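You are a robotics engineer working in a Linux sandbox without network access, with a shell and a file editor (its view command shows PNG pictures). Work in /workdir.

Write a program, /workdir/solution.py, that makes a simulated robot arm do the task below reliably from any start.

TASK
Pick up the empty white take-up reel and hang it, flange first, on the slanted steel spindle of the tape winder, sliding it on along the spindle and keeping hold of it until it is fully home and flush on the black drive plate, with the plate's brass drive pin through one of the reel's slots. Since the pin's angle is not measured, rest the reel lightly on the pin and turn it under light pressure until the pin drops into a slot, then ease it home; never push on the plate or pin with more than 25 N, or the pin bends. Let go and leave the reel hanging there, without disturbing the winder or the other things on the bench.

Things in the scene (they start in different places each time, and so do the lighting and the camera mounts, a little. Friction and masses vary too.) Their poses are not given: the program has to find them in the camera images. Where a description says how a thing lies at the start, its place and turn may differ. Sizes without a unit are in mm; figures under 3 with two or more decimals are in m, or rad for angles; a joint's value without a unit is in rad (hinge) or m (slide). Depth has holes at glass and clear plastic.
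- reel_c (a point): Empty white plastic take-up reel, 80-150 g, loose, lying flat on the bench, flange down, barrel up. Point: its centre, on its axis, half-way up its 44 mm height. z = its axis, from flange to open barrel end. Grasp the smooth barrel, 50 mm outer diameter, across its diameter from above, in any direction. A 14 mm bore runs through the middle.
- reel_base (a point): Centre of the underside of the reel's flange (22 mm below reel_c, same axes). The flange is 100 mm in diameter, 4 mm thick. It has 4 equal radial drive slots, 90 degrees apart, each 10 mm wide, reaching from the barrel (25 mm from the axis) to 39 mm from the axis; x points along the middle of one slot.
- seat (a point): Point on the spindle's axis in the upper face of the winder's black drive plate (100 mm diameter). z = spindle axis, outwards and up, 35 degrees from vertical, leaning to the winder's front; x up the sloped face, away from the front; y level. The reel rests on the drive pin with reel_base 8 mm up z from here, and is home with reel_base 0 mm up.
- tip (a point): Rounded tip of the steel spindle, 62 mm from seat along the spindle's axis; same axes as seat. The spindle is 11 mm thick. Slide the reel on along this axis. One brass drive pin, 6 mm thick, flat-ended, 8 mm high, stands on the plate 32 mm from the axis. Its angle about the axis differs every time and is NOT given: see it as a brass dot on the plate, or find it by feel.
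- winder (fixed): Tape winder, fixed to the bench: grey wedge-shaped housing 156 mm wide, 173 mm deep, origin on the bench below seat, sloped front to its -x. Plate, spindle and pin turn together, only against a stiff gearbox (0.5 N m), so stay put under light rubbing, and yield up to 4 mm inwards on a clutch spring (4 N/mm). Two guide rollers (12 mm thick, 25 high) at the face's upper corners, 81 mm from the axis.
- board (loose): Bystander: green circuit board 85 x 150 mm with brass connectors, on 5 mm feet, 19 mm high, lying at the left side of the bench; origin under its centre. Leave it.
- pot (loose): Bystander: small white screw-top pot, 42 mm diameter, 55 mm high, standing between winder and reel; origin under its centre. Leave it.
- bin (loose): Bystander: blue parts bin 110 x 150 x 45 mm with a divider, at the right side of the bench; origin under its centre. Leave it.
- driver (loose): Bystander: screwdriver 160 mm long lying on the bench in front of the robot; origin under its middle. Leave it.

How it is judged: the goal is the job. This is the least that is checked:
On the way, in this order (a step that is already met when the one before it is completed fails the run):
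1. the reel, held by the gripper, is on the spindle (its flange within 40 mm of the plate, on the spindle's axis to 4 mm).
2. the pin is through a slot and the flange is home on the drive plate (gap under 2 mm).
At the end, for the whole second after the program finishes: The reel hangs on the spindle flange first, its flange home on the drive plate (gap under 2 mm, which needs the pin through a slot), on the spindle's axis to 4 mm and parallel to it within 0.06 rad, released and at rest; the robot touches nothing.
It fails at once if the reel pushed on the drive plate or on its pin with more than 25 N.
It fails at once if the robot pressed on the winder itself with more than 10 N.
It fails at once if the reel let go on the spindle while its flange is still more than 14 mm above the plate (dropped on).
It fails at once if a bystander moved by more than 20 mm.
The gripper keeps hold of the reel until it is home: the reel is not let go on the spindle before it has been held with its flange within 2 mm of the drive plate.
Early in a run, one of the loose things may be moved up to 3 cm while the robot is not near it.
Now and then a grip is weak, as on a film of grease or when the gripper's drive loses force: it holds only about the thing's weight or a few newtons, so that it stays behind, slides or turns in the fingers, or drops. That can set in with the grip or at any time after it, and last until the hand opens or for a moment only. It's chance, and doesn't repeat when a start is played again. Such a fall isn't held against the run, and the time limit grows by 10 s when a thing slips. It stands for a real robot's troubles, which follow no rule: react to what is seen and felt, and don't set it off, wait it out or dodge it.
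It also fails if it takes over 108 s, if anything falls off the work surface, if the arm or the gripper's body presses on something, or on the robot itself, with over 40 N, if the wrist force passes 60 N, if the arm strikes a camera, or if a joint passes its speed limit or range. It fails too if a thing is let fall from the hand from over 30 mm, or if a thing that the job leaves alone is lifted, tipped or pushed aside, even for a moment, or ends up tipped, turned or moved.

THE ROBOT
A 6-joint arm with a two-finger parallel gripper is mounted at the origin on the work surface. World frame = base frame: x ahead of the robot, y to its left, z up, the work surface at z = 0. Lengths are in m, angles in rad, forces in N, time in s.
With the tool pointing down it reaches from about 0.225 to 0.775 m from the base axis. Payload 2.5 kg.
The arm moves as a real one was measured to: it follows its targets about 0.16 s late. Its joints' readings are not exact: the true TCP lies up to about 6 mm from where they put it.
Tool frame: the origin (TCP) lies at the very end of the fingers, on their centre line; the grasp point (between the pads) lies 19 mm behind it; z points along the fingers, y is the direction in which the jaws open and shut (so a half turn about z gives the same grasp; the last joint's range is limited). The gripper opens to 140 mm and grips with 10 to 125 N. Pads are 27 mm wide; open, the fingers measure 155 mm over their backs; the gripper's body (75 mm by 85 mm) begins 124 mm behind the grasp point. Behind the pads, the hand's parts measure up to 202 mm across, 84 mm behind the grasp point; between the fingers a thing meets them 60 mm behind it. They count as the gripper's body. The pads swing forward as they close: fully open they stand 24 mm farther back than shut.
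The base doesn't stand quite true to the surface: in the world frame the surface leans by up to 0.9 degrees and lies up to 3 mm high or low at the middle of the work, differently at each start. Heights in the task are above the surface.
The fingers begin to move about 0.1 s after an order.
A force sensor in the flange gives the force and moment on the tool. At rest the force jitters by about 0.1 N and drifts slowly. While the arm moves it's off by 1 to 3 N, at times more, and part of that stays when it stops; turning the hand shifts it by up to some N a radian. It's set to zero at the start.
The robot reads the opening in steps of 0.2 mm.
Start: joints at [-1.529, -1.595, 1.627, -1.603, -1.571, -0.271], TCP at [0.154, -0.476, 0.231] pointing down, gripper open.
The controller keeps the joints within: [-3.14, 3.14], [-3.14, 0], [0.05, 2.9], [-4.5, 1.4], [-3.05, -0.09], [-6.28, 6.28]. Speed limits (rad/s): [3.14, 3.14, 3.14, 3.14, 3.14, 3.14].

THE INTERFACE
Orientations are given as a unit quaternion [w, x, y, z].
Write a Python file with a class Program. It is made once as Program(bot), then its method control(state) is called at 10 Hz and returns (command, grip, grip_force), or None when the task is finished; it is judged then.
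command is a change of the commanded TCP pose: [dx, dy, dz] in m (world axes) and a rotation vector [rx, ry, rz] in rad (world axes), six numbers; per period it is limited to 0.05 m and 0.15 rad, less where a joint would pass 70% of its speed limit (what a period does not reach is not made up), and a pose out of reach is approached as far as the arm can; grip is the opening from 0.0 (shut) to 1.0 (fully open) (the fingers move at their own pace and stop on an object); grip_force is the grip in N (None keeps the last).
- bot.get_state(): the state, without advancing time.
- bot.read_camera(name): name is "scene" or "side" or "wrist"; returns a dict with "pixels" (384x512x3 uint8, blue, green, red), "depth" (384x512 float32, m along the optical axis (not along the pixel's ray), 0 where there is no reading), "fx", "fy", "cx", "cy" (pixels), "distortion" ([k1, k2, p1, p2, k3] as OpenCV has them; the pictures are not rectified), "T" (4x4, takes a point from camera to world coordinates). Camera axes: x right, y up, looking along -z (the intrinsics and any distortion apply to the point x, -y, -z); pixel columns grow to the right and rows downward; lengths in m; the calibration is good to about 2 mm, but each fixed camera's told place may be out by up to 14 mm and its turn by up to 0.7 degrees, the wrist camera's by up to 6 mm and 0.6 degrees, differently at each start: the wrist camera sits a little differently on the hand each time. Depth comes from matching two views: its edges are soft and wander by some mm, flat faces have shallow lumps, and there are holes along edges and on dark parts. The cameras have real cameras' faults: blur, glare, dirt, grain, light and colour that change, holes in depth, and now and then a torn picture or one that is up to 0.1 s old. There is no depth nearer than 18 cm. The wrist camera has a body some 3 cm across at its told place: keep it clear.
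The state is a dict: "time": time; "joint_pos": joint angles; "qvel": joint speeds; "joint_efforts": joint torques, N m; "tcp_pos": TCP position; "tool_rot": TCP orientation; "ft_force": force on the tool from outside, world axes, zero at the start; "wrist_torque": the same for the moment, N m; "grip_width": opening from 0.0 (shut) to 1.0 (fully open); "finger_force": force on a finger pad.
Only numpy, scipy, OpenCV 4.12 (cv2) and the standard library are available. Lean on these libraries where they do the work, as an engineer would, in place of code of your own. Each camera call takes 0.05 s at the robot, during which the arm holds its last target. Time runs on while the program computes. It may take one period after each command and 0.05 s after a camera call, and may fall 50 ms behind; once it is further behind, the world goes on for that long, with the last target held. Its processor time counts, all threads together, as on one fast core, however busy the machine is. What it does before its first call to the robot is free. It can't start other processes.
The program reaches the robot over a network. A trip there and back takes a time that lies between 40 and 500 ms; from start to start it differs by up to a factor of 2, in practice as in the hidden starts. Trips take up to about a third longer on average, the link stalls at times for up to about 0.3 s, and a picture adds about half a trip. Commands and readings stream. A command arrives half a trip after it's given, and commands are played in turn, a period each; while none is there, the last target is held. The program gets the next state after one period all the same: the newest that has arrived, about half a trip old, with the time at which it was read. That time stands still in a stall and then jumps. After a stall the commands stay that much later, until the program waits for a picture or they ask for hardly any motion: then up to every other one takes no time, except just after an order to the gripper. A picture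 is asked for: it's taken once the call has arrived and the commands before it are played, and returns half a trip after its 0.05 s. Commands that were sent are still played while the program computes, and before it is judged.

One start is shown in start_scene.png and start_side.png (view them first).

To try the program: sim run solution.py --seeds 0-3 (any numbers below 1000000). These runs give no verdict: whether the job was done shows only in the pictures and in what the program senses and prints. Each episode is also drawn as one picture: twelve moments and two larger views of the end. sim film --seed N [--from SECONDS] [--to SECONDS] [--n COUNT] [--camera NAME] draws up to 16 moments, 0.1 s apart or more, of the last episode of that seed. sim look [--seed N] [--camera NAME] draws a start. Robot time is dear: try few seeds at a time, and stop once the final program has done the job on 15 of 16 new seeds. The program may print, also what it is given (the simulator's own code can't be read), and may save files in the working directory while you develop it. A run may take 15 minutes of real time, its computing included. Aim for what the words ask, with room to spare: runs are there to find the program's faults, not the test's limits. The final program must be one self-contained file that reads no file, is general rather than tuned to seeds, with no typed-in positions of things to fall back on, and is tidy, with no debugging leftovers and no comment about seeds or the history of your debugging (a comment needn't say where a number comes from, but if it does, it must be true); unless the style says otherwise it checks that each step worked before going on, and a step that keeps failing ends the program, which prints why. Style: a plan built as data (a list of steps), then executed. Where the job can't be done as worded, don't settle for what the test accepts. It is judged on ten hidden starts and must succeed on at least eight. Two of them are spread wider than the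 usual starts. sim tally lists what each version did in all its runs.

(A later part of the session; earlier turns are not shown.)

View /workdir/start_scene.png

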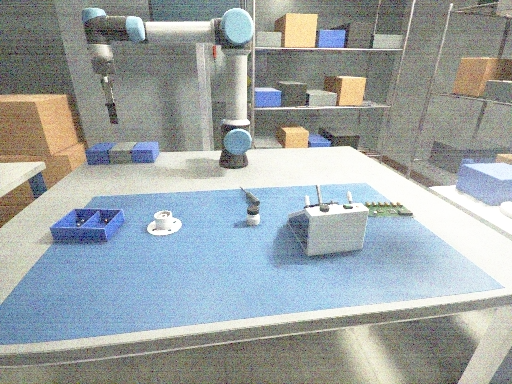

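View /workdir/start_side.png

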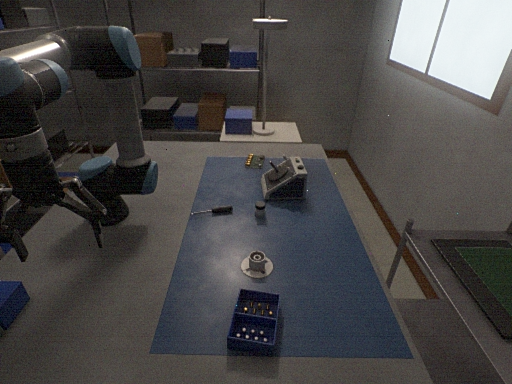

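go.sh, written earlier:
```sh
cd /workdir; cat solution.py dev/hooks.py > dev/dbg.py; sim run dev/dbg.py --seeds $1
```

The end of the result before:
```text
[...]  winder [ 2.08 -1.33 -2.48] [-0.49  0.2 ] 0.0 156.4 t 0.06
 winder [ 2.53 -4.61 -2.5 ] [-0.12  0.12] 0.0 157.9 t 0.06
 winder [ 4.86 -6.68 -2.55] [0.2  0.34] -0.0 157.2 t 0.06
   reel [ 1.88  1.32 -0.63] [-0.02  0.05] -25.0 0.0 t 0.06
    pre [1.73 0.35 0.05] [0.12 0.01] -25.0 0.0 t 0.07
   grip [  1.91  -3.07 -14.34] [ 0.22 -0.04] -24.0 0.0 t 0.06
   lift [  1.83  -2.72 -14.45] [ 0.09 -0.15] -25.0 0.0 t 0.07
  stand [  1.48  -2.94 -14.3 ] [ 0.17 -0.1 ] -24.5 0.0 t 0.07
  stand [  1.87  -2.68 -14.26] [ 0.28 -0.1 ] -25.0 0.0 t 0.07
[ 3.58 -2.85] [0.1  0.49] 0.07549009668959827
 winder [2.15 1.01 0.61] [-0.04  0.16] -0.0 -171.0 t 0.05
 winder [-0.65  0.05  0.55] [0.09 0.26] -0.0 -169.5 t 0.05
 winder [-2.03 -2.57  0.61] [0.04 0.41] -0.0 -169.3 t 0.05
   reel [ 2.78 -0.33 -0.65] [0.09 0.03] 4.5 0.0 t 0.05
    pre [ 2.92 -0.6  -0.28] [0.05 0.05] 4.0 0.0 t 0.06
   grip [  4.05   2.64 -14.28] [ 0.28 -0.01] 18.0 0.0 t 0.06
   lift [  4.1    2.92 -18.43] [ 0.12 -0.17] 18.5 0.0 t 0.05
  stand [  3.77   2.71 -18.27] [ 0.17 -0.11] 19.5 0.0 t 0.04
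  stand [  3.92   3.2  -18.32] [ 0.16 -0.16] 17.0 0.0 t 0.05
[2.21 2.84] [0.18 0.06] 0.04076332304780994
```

```bash
bash /workdir/dev/go.sh 0-2
```

```text
seed 0: ran (67.7 s, 0.4 s of it while the program computed)
  peaks (forces smoothed over 0.04 s; joint_speed as a share of its limit): {'wrist_N': 6.85, 'joint_speed': 0.47}
  printed:
    data/run_215480749.pkl
     10.1 gauge_winder seat [638.29 165.92  99.99] yaw -14 pin 157.4 fix [ 3.07 -2.93] [0.32 0.51]
    21.0 s, grasp_reel: the arm did not get to where it was sent
     21.0 grasp_reel reel [ 630.   -249.72    5.02] yaw -104 w 80.1 ff 0
     30.1 grasp_reel reel [ 629.26 -249.68    4.96] yaw -14 w 47.0 ff 60
     31.8 lift_reel held [  0.07   0.29 -15.13] [ 0.23 -0.07] -11.5 
     38.3 aim_reel held [ -0.07  -0.01 -15.05] [ 0.29 -0.12] -11.0 
     44.9 thread_reel at [-0.31 -0.05 30.84] pinoff -18.0 F [-0.13  0.24  0.23]
     54.3 rest_on_pin held [  0.24   0.14 -15.05] [ 0.29 -0.05] -11.5 at [-0.04 -0.05  7.29] pinoff -18.0 F [-0.21 -1.48  5.6 ]
     57.8 turn_until_pin_drops at [-0.28 -0.04  6.99] pinoff -2.1 F [ 0.46 -0.11 -0.05]
     63.4 ease_home held [  0.1    0.3  -15.07] [ 0.39 -0.03] -11.0 at [-0.24  0.19 -0.53] pinoff -1.6 F [-0.87 -0.28  5.43]
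    The reel hangs home: gap -0.4 mm, 1.6 mm off the axis, tilt 0.1 deg.
seed 1: ran (50.48 s, 0.28 s of it while the program computed)
  peaks (forces smoothed over 0.04 s; joint_speed as a share of its limit): {'wrist_N': 6.18, 'joint_speed': 0.45}
  printed:
    data/run_215480939.pkl
     9.5 gauge_winder seat [ 608.47 -193.78   95.75] yaw 13 pin -169.9 fix [2.12 2.49] [0.27 0.15]
     17.9 grasp_reel reel [656.03 126.61   3.11] yaw 13 w 47.2 ff 60
     19.4 lift_reel held [ -0.17   0.23 -15.32] [ 0.33 -0.02] -9.0 
     25.5 aim_reel held [ -0.23   0.56 -15.23] [ 0.44 -0.1 ] -9.0 
     31.0 thread_reel at [-0.18  0.06 31.39] pinoff -18.0 F [ 0.04 -0.3  -0.58]
     38.8 rest_on_pin held [ -0.01   0.37 -15.27] [ 0.3  -0.08] -9.0 at [ 0.05 -0.07  7.04] pinoff -18.0 F [0.47 1.48 4.61]
     41.9 turn_until_pin_drops at [-0.18  0.06  6.68] pinoff -1.5 F [-0.28  0.03 -0.23]
     46.4 ease_home held [ -0.14   0.36 -15.23] [ 0.45 -0.23] -8.5 at [-0.14 -0.16 -0.67] pinoff -1.0 F [-1.1   0.35  5.27]
    The reel hangs home: gap -0.4 mm, 1.5 mm off the axis, tilt 0.1 deg.
seed 2: ran (46.38 s, 0.32 s of it while the program computed)
  peaks (forces smoothed over 0.04 s; joint_speed as a share of its limit): {'wrist_N': 7.91, 'joint_speed': 0.45}
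  printed:
    data/run_215480622.pkl
     9.0 gauge_winder seat [608.8  168.27  95.76] yaw -12 pin 57.0 fix [ 4.23 -2.57] [ 0.06 -0.27]
     16.6 grasp_reel reel [576.41 -61.41   0.77] yaw -11 w 47.8 ff 59
     18.0 lift_reel held [ -0.    -0.35 -15.21] [ 0.17 -0.13] 13.5 
     23.5 aim_reel held [  0.04  -0.47 -15.17] [0.36 0.02] 13.0 
     28.4 thread_reel at [-0.21 -0.01 31.92] pinoff -18.0 F [ 0.1  -0.07 -0.39]
     35.8 rest_on_pin held [  0.22  -0.21 -15.24] [ 0.21 -0.04] 14.0 at [0.01 0.1  7.01] pinoff -18.0 F [-0.49 -0.86  4.97]
     38.8 turn_until_pin_drops at [-0.21 -0.02  6.67] pinoff -1.7 F [-0.26 -0.14 -0.29]
     42.6 ease_home held [ -0.15  -0.28 -15.2 ] [ 0.46 -0.  ] 12.5 at [-0.19 -0.23 -0.51] pinoff -3.2 F [-1.26 -0.14  5.29]
    The reel hangs home: gap -0.4 mm, 1.4 mm off the axis, tilt 0.2 deg.
seed 0 drawn, picture: /workdir/pics/film_10_0.png
seed 1 drawn, picture: /workdir/pics/film_10_1.png
seed 2 drawn, picture: /workdir/pics/film_10_2.png
3 run
```

View /workdir/pics/film_10_0.png

```bash
cd /workdir; cat > dev/tr.py <<'E'
import pickle,sys,numpy as np
np.set_printoptions(precision=2,suppress=True,linewidth=200)
def load(f):
    L=[];f=open(f,'rb')
    while True:
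        try:L.append(pickle.load(f))
        except Exception: return L
if __name__=='__main__':
    a,b,k=map(float,sys.argv[2:5])
    for r in [r for r in load(sys.argv[1]) if r[0]=='st' and a<=r[2]<=b][::int(k)]: print('%-8.8s %.2f'%r[1:3],r[3],'%.1f cmd %.2f'%r[4:6],r[6],'w%.1f ff%.0f'%r[7:9])
E
python3 dev/tr.py data/run_215480749.pkl 38 64 2; python3 - <<'E'
import sys;sys.path.insert(0,'/workdir/dev')
from tr import *
for r in load('/workdir/data/run_215480749.pkl'):
    if r[0]=='pic': print(r[1],r[3]['time'],r[3]['joint_pos'],r[3]['tcp_pos'])
E
```

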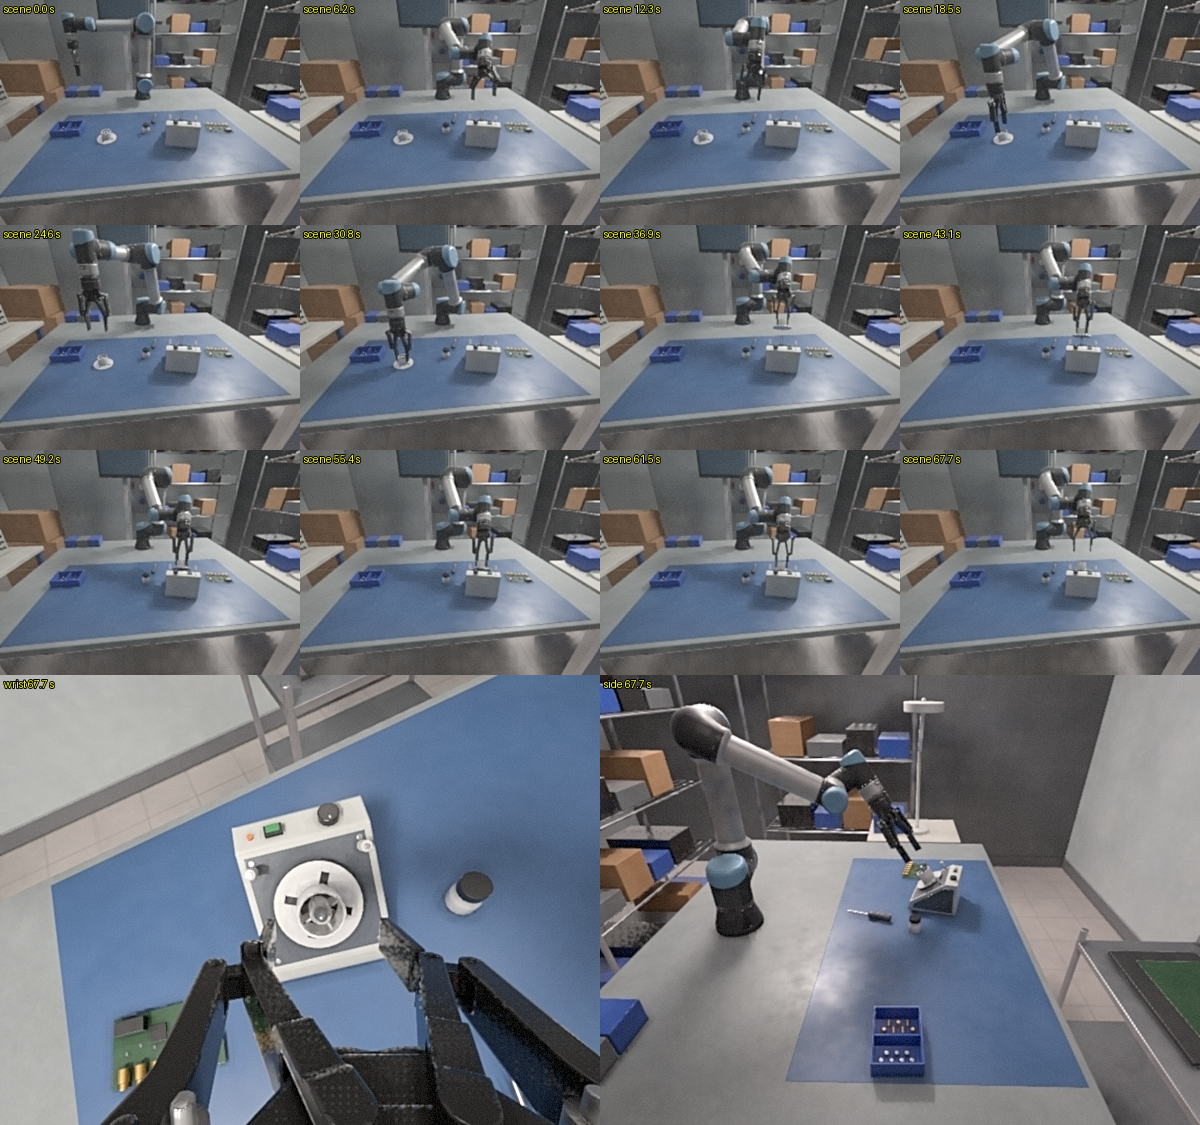

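```text
aim_reel 38.02 [-0.31 -0.06 72.39] -40.9 cmd 72.00 [-1.23  0.03 -0.97] w47.0 ff60
aim_reel 38.19 [-0.3  -0.06 71.89] -40.9 cmd 72.00 [-0.78 -0.31 -1.07] w47.0 ff60
thread_r 38.39 [-0.27 -0.03 71.86] -40.9 cmd 70.25 [-0.18  0.12 -0.35] w47.0 ff60
thread_r 38.62 [-0.27 -0.04 71.86] -40.9 cmd 68.50 [-0.14 -0.35 -0.32] w47.0 ff60
thread_r 38.81 [-0.3  -0.03 71.84] -40.9 cmd 68.34 [-0.33  0.16 -0.01] w47.0 ff60
thread_r 39.02 [-0.27 -0.03 71.23] -40.9 cmd 67.77 [-0.19  0.24  0.16] w47.0 ff60
thread_r 39.23 [-0.28 -0.04 69.65] -40.9 cmd 66.26 [-0.86  0.49  0.41] w47.0 ff60
thread_r 39.41 [-0.3  -0.04 68.44] -40.9 cmd 64.91 [-0.22  0.29 -0.15] w47.0 ff60
thread_r 39.62 [-0.29 -0.04 67.87] -40.9 cmd 64.45 [0.59 0.31 0.29] w47.0 ff60
thread_r 39.78 [-0.25 -0.03 67.09] -40.9 cmd 63.62 [-0.41 -0.01  0.14] w47.0 ff60
thread_r 40.02 [-0.28 -0.03 65.32] -40.9 cmd 61.87 [-0.61  0.3  -0.21] w47.0 ff60
thread_r 40.23 [-0.27 -0.04 64.56] -40.9 cmd 61.07 [-0.62  0.33  0.02] w47.0 ff60
thread_r 40.42 [-0.25 -0.03 63.97] -40.9 cmd 60.53 [-0.24  0.37  0.26] w47.0 ff60
thread_r 40.62 [-0.27 -0.01 62.84] -40.9 cmd 59.34 [-0.26  0.54 -0.02] w47.0 ff60
thread_r 40.83 [-0.3  -0.04 61.43] -40.9 cmd 57.91 [-0.56  0.5  -0.09] w47.0 ff60
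thread_r 41.02 [-0.27 -0.03 60.7 ] -40.9 cmd 57.28 [-0.58  0.56  0.32] w47.0 ff60
thread_r 41.16 [-0.28 -0.04 60.25] -40.9 cmd 56.81 [ 0.29 -0.07  0.21] w47.0 ff60
thread_r 41.41 [-0.26 -0.04 58.75] -40.9 cmd 55.28 [-0.1   0.43  0.12] w47.0 ff60
thread_r 41.59 [-0.3  -0.03 57.7 ] -40.9 cmd 54.19 [-0.4   0.12 -0.06] w47.0 ff60
thread_r 41.82 [-0.28 -0.03 57.04] -40.9 cmd 53.53 [-0.49 -0.01 -0.05] w47.0 ff60
thread_r 42.01 [-0.27 -0.02 56.1 ] -40.9 cmd 53.00 [-0.13  0.11 -0.04] w47.0 ff60
thread_r 42.23 [-0.28 -0.05 54.76] -40.9 cmd 53.00 [-0.03  0.44 -0.48] w47.0 ff60
thread_r 42.40 [-0.26 -0.03 53.98] -40.9 cmd 51.00 [-0.27  0.11  0.09] w47.0 ff60
thread_r 42.62 [-0.29 -0.04 53.16] -40.9 cmd 47.00 [-0.21 -0.31  0.08] w47.0 ff60
thread_r 42.82 [-0.28 -0.04 52.89] -40.9 cmd 44.74 [-0.04  0.33 -0.58] w47.0 ff60
thread_r 43.00 [-0.24 -0.01 52.7 ] -40.9 cmd 44.78 [0.13 0.02 0.32] w47.0 ff60
thread_r 43.22 [-0.23 -0.01 49.51] -40.9 cmd 41.89 [0.09 0.06 0.37] w47.0 ff60
thread_r 43.41 [-0.29 -0.05 45.92] -40.9 cmd 37.89 [-0.86  0.47 -0.34] w47.0 ff60
thread_r 43.57 [-0.31 -0.04 44.84] -40.9 cmd 36.91 [-0.17 -0.03  0.25] w47.0 ff60
thread_r 43.78 [-0.25 -0.01 44.14] -40.9 cmd 36.35 [-0.47  0.24  0.84] w47.0 ff60
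thread_r 44.01 [-0.25 -0.03 40.57] -40.9 cmd 32.93 [-0.01 -0.24  0.1 ] w47.0 ff60
thread_r 44.19 [-0.32 -0.03 37.9 ] -40.9 cmd 30.00 [-0.03  0.48 -0.49] w47.0 ff60
thread_r 44.42 [-0.3  -0.05 36.74] -40.9 cmd 30.00 [-0.55  0.42  0.37] w47.0 ff60
thread_r 44.55 [-0.26 -0.02 36.12] -40.9 cmd 30.00 [-0.36 -0.01 -0.15] w47.0 ff60
thread_r 44.73 [-0.25 -0.02 33.52] -40.9 cmd 30.00 [-0.89  0.03 -0.27] w47.0 ff60
rest_on_ 45.00 [-0.3  -0.05 30.15] -40.9 cmd 28.25 [ 0.19  0.41 -0.29] w47.0 ff60
rest_on_ 45.21 [-0.27 -0.04 29.88] -40.9 cmd 26.50 [ 0.03 -0.14 -0.17] w47.0 ff60
rest_on_ 45.39 [-0.27 -0.03 29.86] -40.9 cmd 26.27 [-0.43 -0.04 -0.37] w47.0 ff60
rest_on_ 45.56 [-0.27 -0.01 29.67] -40.9 cmd 26.15 [-0.25 -0.38 -0.06] w47.0 ff60
rest_on_ 45.78 [-0.27 -0.03 28.03] -40.9 cmd 24.59 [-0.38  0.05  0.22] w47.0 ff60
rest_on_ 46.01 [-0.29 -0.05 26.43] -40.9 cmd 22.92 [-0.28  0.47 -0.03] w47.0 ff60
rest_on_ 46.23 [-0.27 -0.05 26.12] -40.9 cmd 22.67 [-0.32  0.12  0.21] w47.0 ff60
rest_on_ 46.42 [-0.27 -0.03 25.47] -40.9 cmd 21.90 [-0.6   0.58 -0.28] w47.0 ff60
rest_on_ 46.53 [-0.27 -0.03 24.73] -40.9 cmd 21.24 [-0.5  -0.26  0.04] w47.0 ff60
rest_on_ 46.77 [-0.32 -0.04 22.94] -40.9 cmd 19.49 [-0.3   0.05  0.07] w47.0 ff60
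rest_on_ 47.02 [-0.27 -0.03 22.25] -40.9 cmd 18.77 [-0.38  0.2   0.08] w47.0 ff60
rest_on_ 47.18 [-0.28 -0.04 21.57] -40.9 cmd 18.12 [-0.32  0.64  0.2 ] w47.0 ff60
rest_on_ 47.40 [-0.27 -0.02 20.39] -40.9 cmd 16.97 [-0.14  0.44  0.3 ] w47.0 ff60
rest_on_ 47.62 [-0.28 -0.04 19.06] -40.9 cmd 15.53 [-0.16 -0.17 -0.11] w47.0 ff60
rest_on_ 47.79 [-0.29 -0.06 18.45] -40.9 cmd 14.95 [-0.37  0.09 -0.  ] w47.0 ff60
rest_on_ 47.99 [-0.27 -0.04 17.73] -40.9 cmd 14.19 [ 0.13  0.43 -0.19] w47.0 ff60
rest_on_ 48.21 [-0.28 -0.03 16.31] -40.9 cmd 12.82 [ 0.02 -0.31  0.01] w47.0 ff60
rest_on_ 48.42 [-0.31 -0.03 15.18] -40.9 cmd 11.66 [-0.18  0.05 -0.07] w47.0 ff60
rest_on_ 48.60 [-0.29 -0.04 14.5 ] -40.9 cmd 11.00 [-0.07 -0.07 -0.27] w47.0 ff60
rest_on_ 48.76 [-0.28 -0.03 13.75] -40.9 cmd 11.00 [ 0.11  0.11 -0.22] w47.0 ff60
rest_on_ 49.02 [-0.27 -0.03 12.24] -40.9 cmd 11.00 [-0.03  0.26  0.19] w47.0 ff60
rest_on_ 49.23 [-0.28 -0.04 11.24] -40.9 cmd 11.00 [-0.24  0.55  0.37] w47.0 ff60
rest_on_ 49.33 [-0.3  -0.05 10.97] -40.9 cmd 11.00 [-0.16  0.51  0.04] w47.0 ff60
rest_on_ 50.38 [ 0.06 -0.06 10.86] -41.4 cmd 11.00 [-0.02  0.29  0.31] w47.0 ff60
rest_on_ 50.57 [ 0.07 -0.06 10.86] -41.4 cmd 11.00 [-0.03  0.35  0.17] w47.0 ff60
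rest_on_ 50.73 [ 0.06 -0.06 10.86] -41.4 cmd 11.00 [-0.39  0.14  0.43] w47.0 ff60
rest_on_ 50.97 [ 0.07 -0.06 10.86] -41.4 cmd 11.00 [-0.46  0.24  0.28] w47.0 ff60
rest_on_ 51.18 [ 0.07 -0.06 10.86] -41.4 cmd 11.00 [-0.2   0.41  0.25] w47.0 ff60
rest_on_ 51.38 [-0.15 -0.05 10.85] -41.1 cmd 11.00 [-0.44  0.22 -0.09] w47.0 ff60
rest_on_ 51.58 [-0.26 -0.05 10.86] -40.9 cmd 11.00 [-0.03  0.47  0.14] w47.0 ff60
rest_on_ 51.75 [-0.27 -0.05 10.86] -40.9 cmd 11.00 [-0.04  0.15 -0.24] w47.0 ff60
rest_on_ 51.94 [-0.28 -0.04 10.85] -40.9 cmd 11.00 [-0.27  0.22 -0.13] w47.0 ff60
rest_on_ 52.18 [-0.28 -0.02 10.87] -40.9 cmd 10.25 [0.23 0.13 0.1 ] w47.0 ff60
rest_on_ 52.36 [-0.28 -0.04 10.86] -40.9 cmd 9.50 [-0.15 -0.02 -0.15] w47.0 ff60
rest_on_ 52.57 [-0.28 -0.04 10.86] -40.9 cmd 9.28 [-0.05 -0.07 -0.3 ] w47.0 ff60
rest_on_ 52.77 [-0.29 -0.03 10.45] -40.9 cmd 8.87 [-0.02  0.12 -0.33] w47.0 ff60
rest_on_ 52.97 [-0.29 -0.03  9.74] -40.9 cmd 8.25 [-0.34 -0.19  0.05] w47.0 ff60
rest_on_ 53.17 [-0.31 -0.04  9.23] -40.9 cmd 7.74 [ 0.57 -0.07  0.03] w47.0 ff60
rest_on_ 53.34 [-0.29 -0.04  8.95] -40.9 cmd 7.42 [ 0.14  0.09 -0.11] w47.0 ff60
rest_on_ 53.55 [-0.28 -0.04  8.45] -40.9 cmd 7.11 [ 0.1  -0.59  0.63] w47.0 ff60
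rest_on_ 53.77 [-0.16 -0.06  7.91] -40.9 cmd 7.30 [-0.57 -0.97  3.53] w47.0 ff60
rest_on_ 53.96 [-0.13 -0.05  7.64] -40.9 cmd 7.30 [-0.82 -1.58  4.62] w47.0 ff60
rest_on_ 54.14 [-0.05 -0.05  7.37] -40.9 cmd 7.13 [-0.33 -1.85  5.02] w47.0 ff60
turn_unt 54.38 [-0.04 -0.03  7.37] -40.9 cmd 7.13 [-0.66 -1.81  5.34] w47.0 ff60
turn_unt 54.55 [-0.06 -0.04  7.32] -40.9 cmd 7.13 [-0.44 -1.74  5.43] w47.0 ff60
turn_unt 54.75 [-0.06 -0.03  7.32] -40.9 cmd 7.13 [-0.56 -1.4   5.63] w47.0 ff60
turn_unt 54.94 [-0.03 -0.05  7.24] -40.9 cmd 7.13 [-0.39 -1.71  5.72] w47.0 ff60
turn_unt 55.10 [-0.04 -0.03  7.23] -40.9 cmd 7.13 [-0.93 -1.61  5.46] w47.0 ff60
turn_unt 55.36 [0.16 0.32 7.35] -39.2 cmd 7.13 [0.54 0.57 5.11] w47.0 ff60
turn_unt 55.55 [0.18 0.32 7.37] -37.4 cmd 7.13 [0.74 0.82 4.92] w47.0 ff60
turn_unt 55.77 [0.17 0.35 7.37] -36.6 cmd 7.13 [0.32 0.79 5.02] w47.0 ff60
turn_unt 55.89 [0.16 0.35 7.37] -36.4 cmd 7.13 [0.55 0.99 5.12] w47.0 ff60
turn_unt 56.18 [0.17 0.32 7.36] -34.3 cmd 7.13 [-0.28  0.59  4.74] w47.0 ff60
turn_unt 56.38 [0.14 0.33 7.36] -32.8 cmd 7.13 [0.81 0.49 4.95] w47.0 ff60
turn_unt 56.57 [0.15 0.32 7.36] -32.3 cmd 7.13 [0.69 0.8  4.68] w47.0 ff60
turn_unt 56.78 [0.14 0.32 7.35] -31.2 cmd 7.13 [0.67 0.44 5.07] w47.0 ff60
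turn_unt 56.98 [0.12 0.29 7.34] -29.4 cmd 7.13 [0.57 1.02 4.88] w47.0 ff60
turn_unt 57.14 [0.09 0.28 7.31] -28.5 cmd 7.13 [0.55 0.97 4.32] w47.0 ff60
turn_unt 57.37 [-0.02  0.16  7.22] -27.6 cmd 7.13 [-0.19 -0.92 -0.38] w47.0 ff60
turn_unt 57.52 [-0.27 -0.03  6.99] -26.6 cmd 7.13 [ 0.76  0.12 -0.46] w47.0 ff60
turn_unt 57.77 [-0.29 -0.05  6.98] -24.7 cmd 7.13 [ 0.41 -0.16 -0.33] w47.0 ff60
ease_hom 57.92 [-0.28 -0.04  6.99] -24.0 cmd 6.38 [ 0.11 -0.12 -0.13] w47.0 ff60
ease_hom 58.15 [-0.29 -0.04  6.98] -23.4 cmd 5.63 [-0.08  0.22  0.1 ] w47.0 ff60
ease_hom 58.35 [-0.29 -0.02  6.99] -24.2 cmd 5.57 [0.55 0.14 0.29] w47.0 ff60
ease_hom 58.53 [-0.26 -0.06  6.8 ] -24.9 cmd 5.31 [-0.2   0.08  0.02] w47.0 ff60
ease_hom 58.77 [-0.28 -0.04  6.  ] -25.0 cmd 4.63 [-0.01  0.17  0.11] w47.0 ff60
ease_hom 58.98 [-0.29 -0.05  5.51] -25.0 cmd 3.92 [ 0.1   0.51 -0.35] w47.0 ff60
ease_hom 59.16 [-0.27 -0.04  5.33] -25.0 cmd 3.82 [ 0.05  0.17 -0.01] w47.0 ff60
ease_hom 59.38 [-0.25 -0.04  4.94] -25.0 cmd 3.38 [ 0.2   0.33 -0.21] w47.0 ff60
ease_hom 59.49 [-0.27 -0.03  4.55] -25.0 cmd 3.03 [ 0.08  0.12 -0.09] w47.0 ff60
ease_hom 59.76 [-0.28 -0.04  3.86] -25.0 cmd 2.28 [ 0.18 -0.02 -0.43] w47.0 ff60
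ease_hom 59.97 [-0.29 -0.05  3.61] -25.0 cmd 2.08 [ 0.02 -0.19 -0.11] w47.0 ff60
ease_hom 60.12 [-0.28 -0.03  3.21] -25.0 cmd 1.68 [ 0.02  0.11 -0.13] w47.0 ff60
ease_hom 60.37 [-0.28 -0.04  2.63] -25.0 cmd 1.10 [-0.12  0.56 -0.12] w47.0 ff60
ease_hom 60.58 [-0.3  -0.03  2.15] -25.0 cmd 0.59 [-0.13  0.18 -0.22] w47.0 ff60
ease_hom 60.76 [-0.27 -0.04  1.78] -25.0 cmd 0.22 [ 0.21 -0.04 -0.27] w47.0 ff60
ease_hom 60.92 [-0.29 -0.04  1.49] -25.0 cmd -0.09 [ 0.45 -0.06 -0.3 ] w47.0 ff60
ease_hom 61.14 [-0.28 -0.03  0.95] -25.0 cmd -0.54 [ 0.43 -0.11  0.06] w47.0 ff60
ease_hom 61.38 [-0.23 -0.03  0.44] -25.0 cmd -0.54 [-0.39 -0.5   2.34] w47.0 ff60
ease_hom 61.57 [-0.2  -0.03  0.18] -25.0 cmd -0.57 [-0.8  -0.2   2.98] w47.0 ff60
ease_hom 61.70 [-0.17 -0.02 -0.03] -25.0 cmd -0.66 [-0.77 -0.44  3.44] w47.0 ff60
ease_hom 61.93 [-0.15 -0.02 -0.6 ] -25.0 cmd -0.67 [-0.92 -0.43  5.7 ] w47.0 ff60
ease_hom 62.17 [-0.14  0.03 -0.47] -25.0 cmd -0.59 [-1.16 -0.28  5.74] w47.0 ff60
ease_hom 62.37 [-0.11  0.   -0.5 ] -25.0 cmd -0.59 [-0.98 -0.38  5.6 ] w47.0 ff60
let_go   63.35 [-0.24  0.19 -0.53] -24.5 cmd 0.25 [-0.87 -0.28  5.43] w47.0 ff60
let_go   63.55 [-0.25  0.2  -0.55] -24.5 cmd 0.25 [-1.44 -0.53  5.08] w47.0 ff60
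let_go   63.75 [-0.25  0.2  -0.54] -24.5 cmd 0.25 [-1.32 -0.31  5.58] w47.0 ff60
let_go   63.94 [-0.26  0.24 -0.34] -24.5 cmd 0.25 [-0.78  0.03  4.95] w47.0 ff60
find_winder 3.2167 [-0.39 -1.92  1.62 -1.45 -1.5  -0.38] [ 0.42 -0.    0.36]
gauge_winder 6.1583 [ 0.22 -1.59  2.06 -2.59 -1.81  1.18] [0.58 0.18 0.18]
gauge_winder 8.125 [ 0.22 -1.59  2.06 -2.59 -1.81  0.39] [0.58 0.18 0.18]
gauge_winder 10.05 [ 0.22 -1.59  2.06 -2.59 -1.81 -0.39] [0.58 0.18 0.18]
approach_reel 13.9 [-0.57 -1.17  1.23 -1.62 -1.56 -0.34] [ 0.62 -0.24  0.19]
grasp_reel 17.7667 [-0.58 -1.1   1.43 -1.89 -1.56  1.22] [ 0.63 -0.25  0.07]
approach_reel 24.9917 [-0.58 -1.15  1.18 -1.6  -1.56 -0.34] [ 0.63 -0.25  0.19]
grasp_reel 27.6917 [-0.58 -1.1   1.43 -1.89 -1.56 -0.34] [ 0.63 -0.25  0.07]
lift_reel 31.7583 [-0.58 -1.08  1.48 -1.98 -1.56 -0.34] [ 0.63 -0.25  0.04]
aim_reel 36.5083 [ 0.22 -1.61  2.05 -2.58 -1.82  0.39] [0.58 0.18 0.19]
rest_on_pin 50.1917 [ 0.18 -1.42  2.06 -2.79 -1.8   0.87] [0.62 0.17 0.12]
ease_home 63.35 [ 0.17 -1.39  2.06 -2.82 -1.8   0.58] [0.63 0.17 0.11]
check_result 66.1417 [ 0.21 -1.58  2.06 -2.61 -1.82  0.62] [0.58 0.18 0.18]
```

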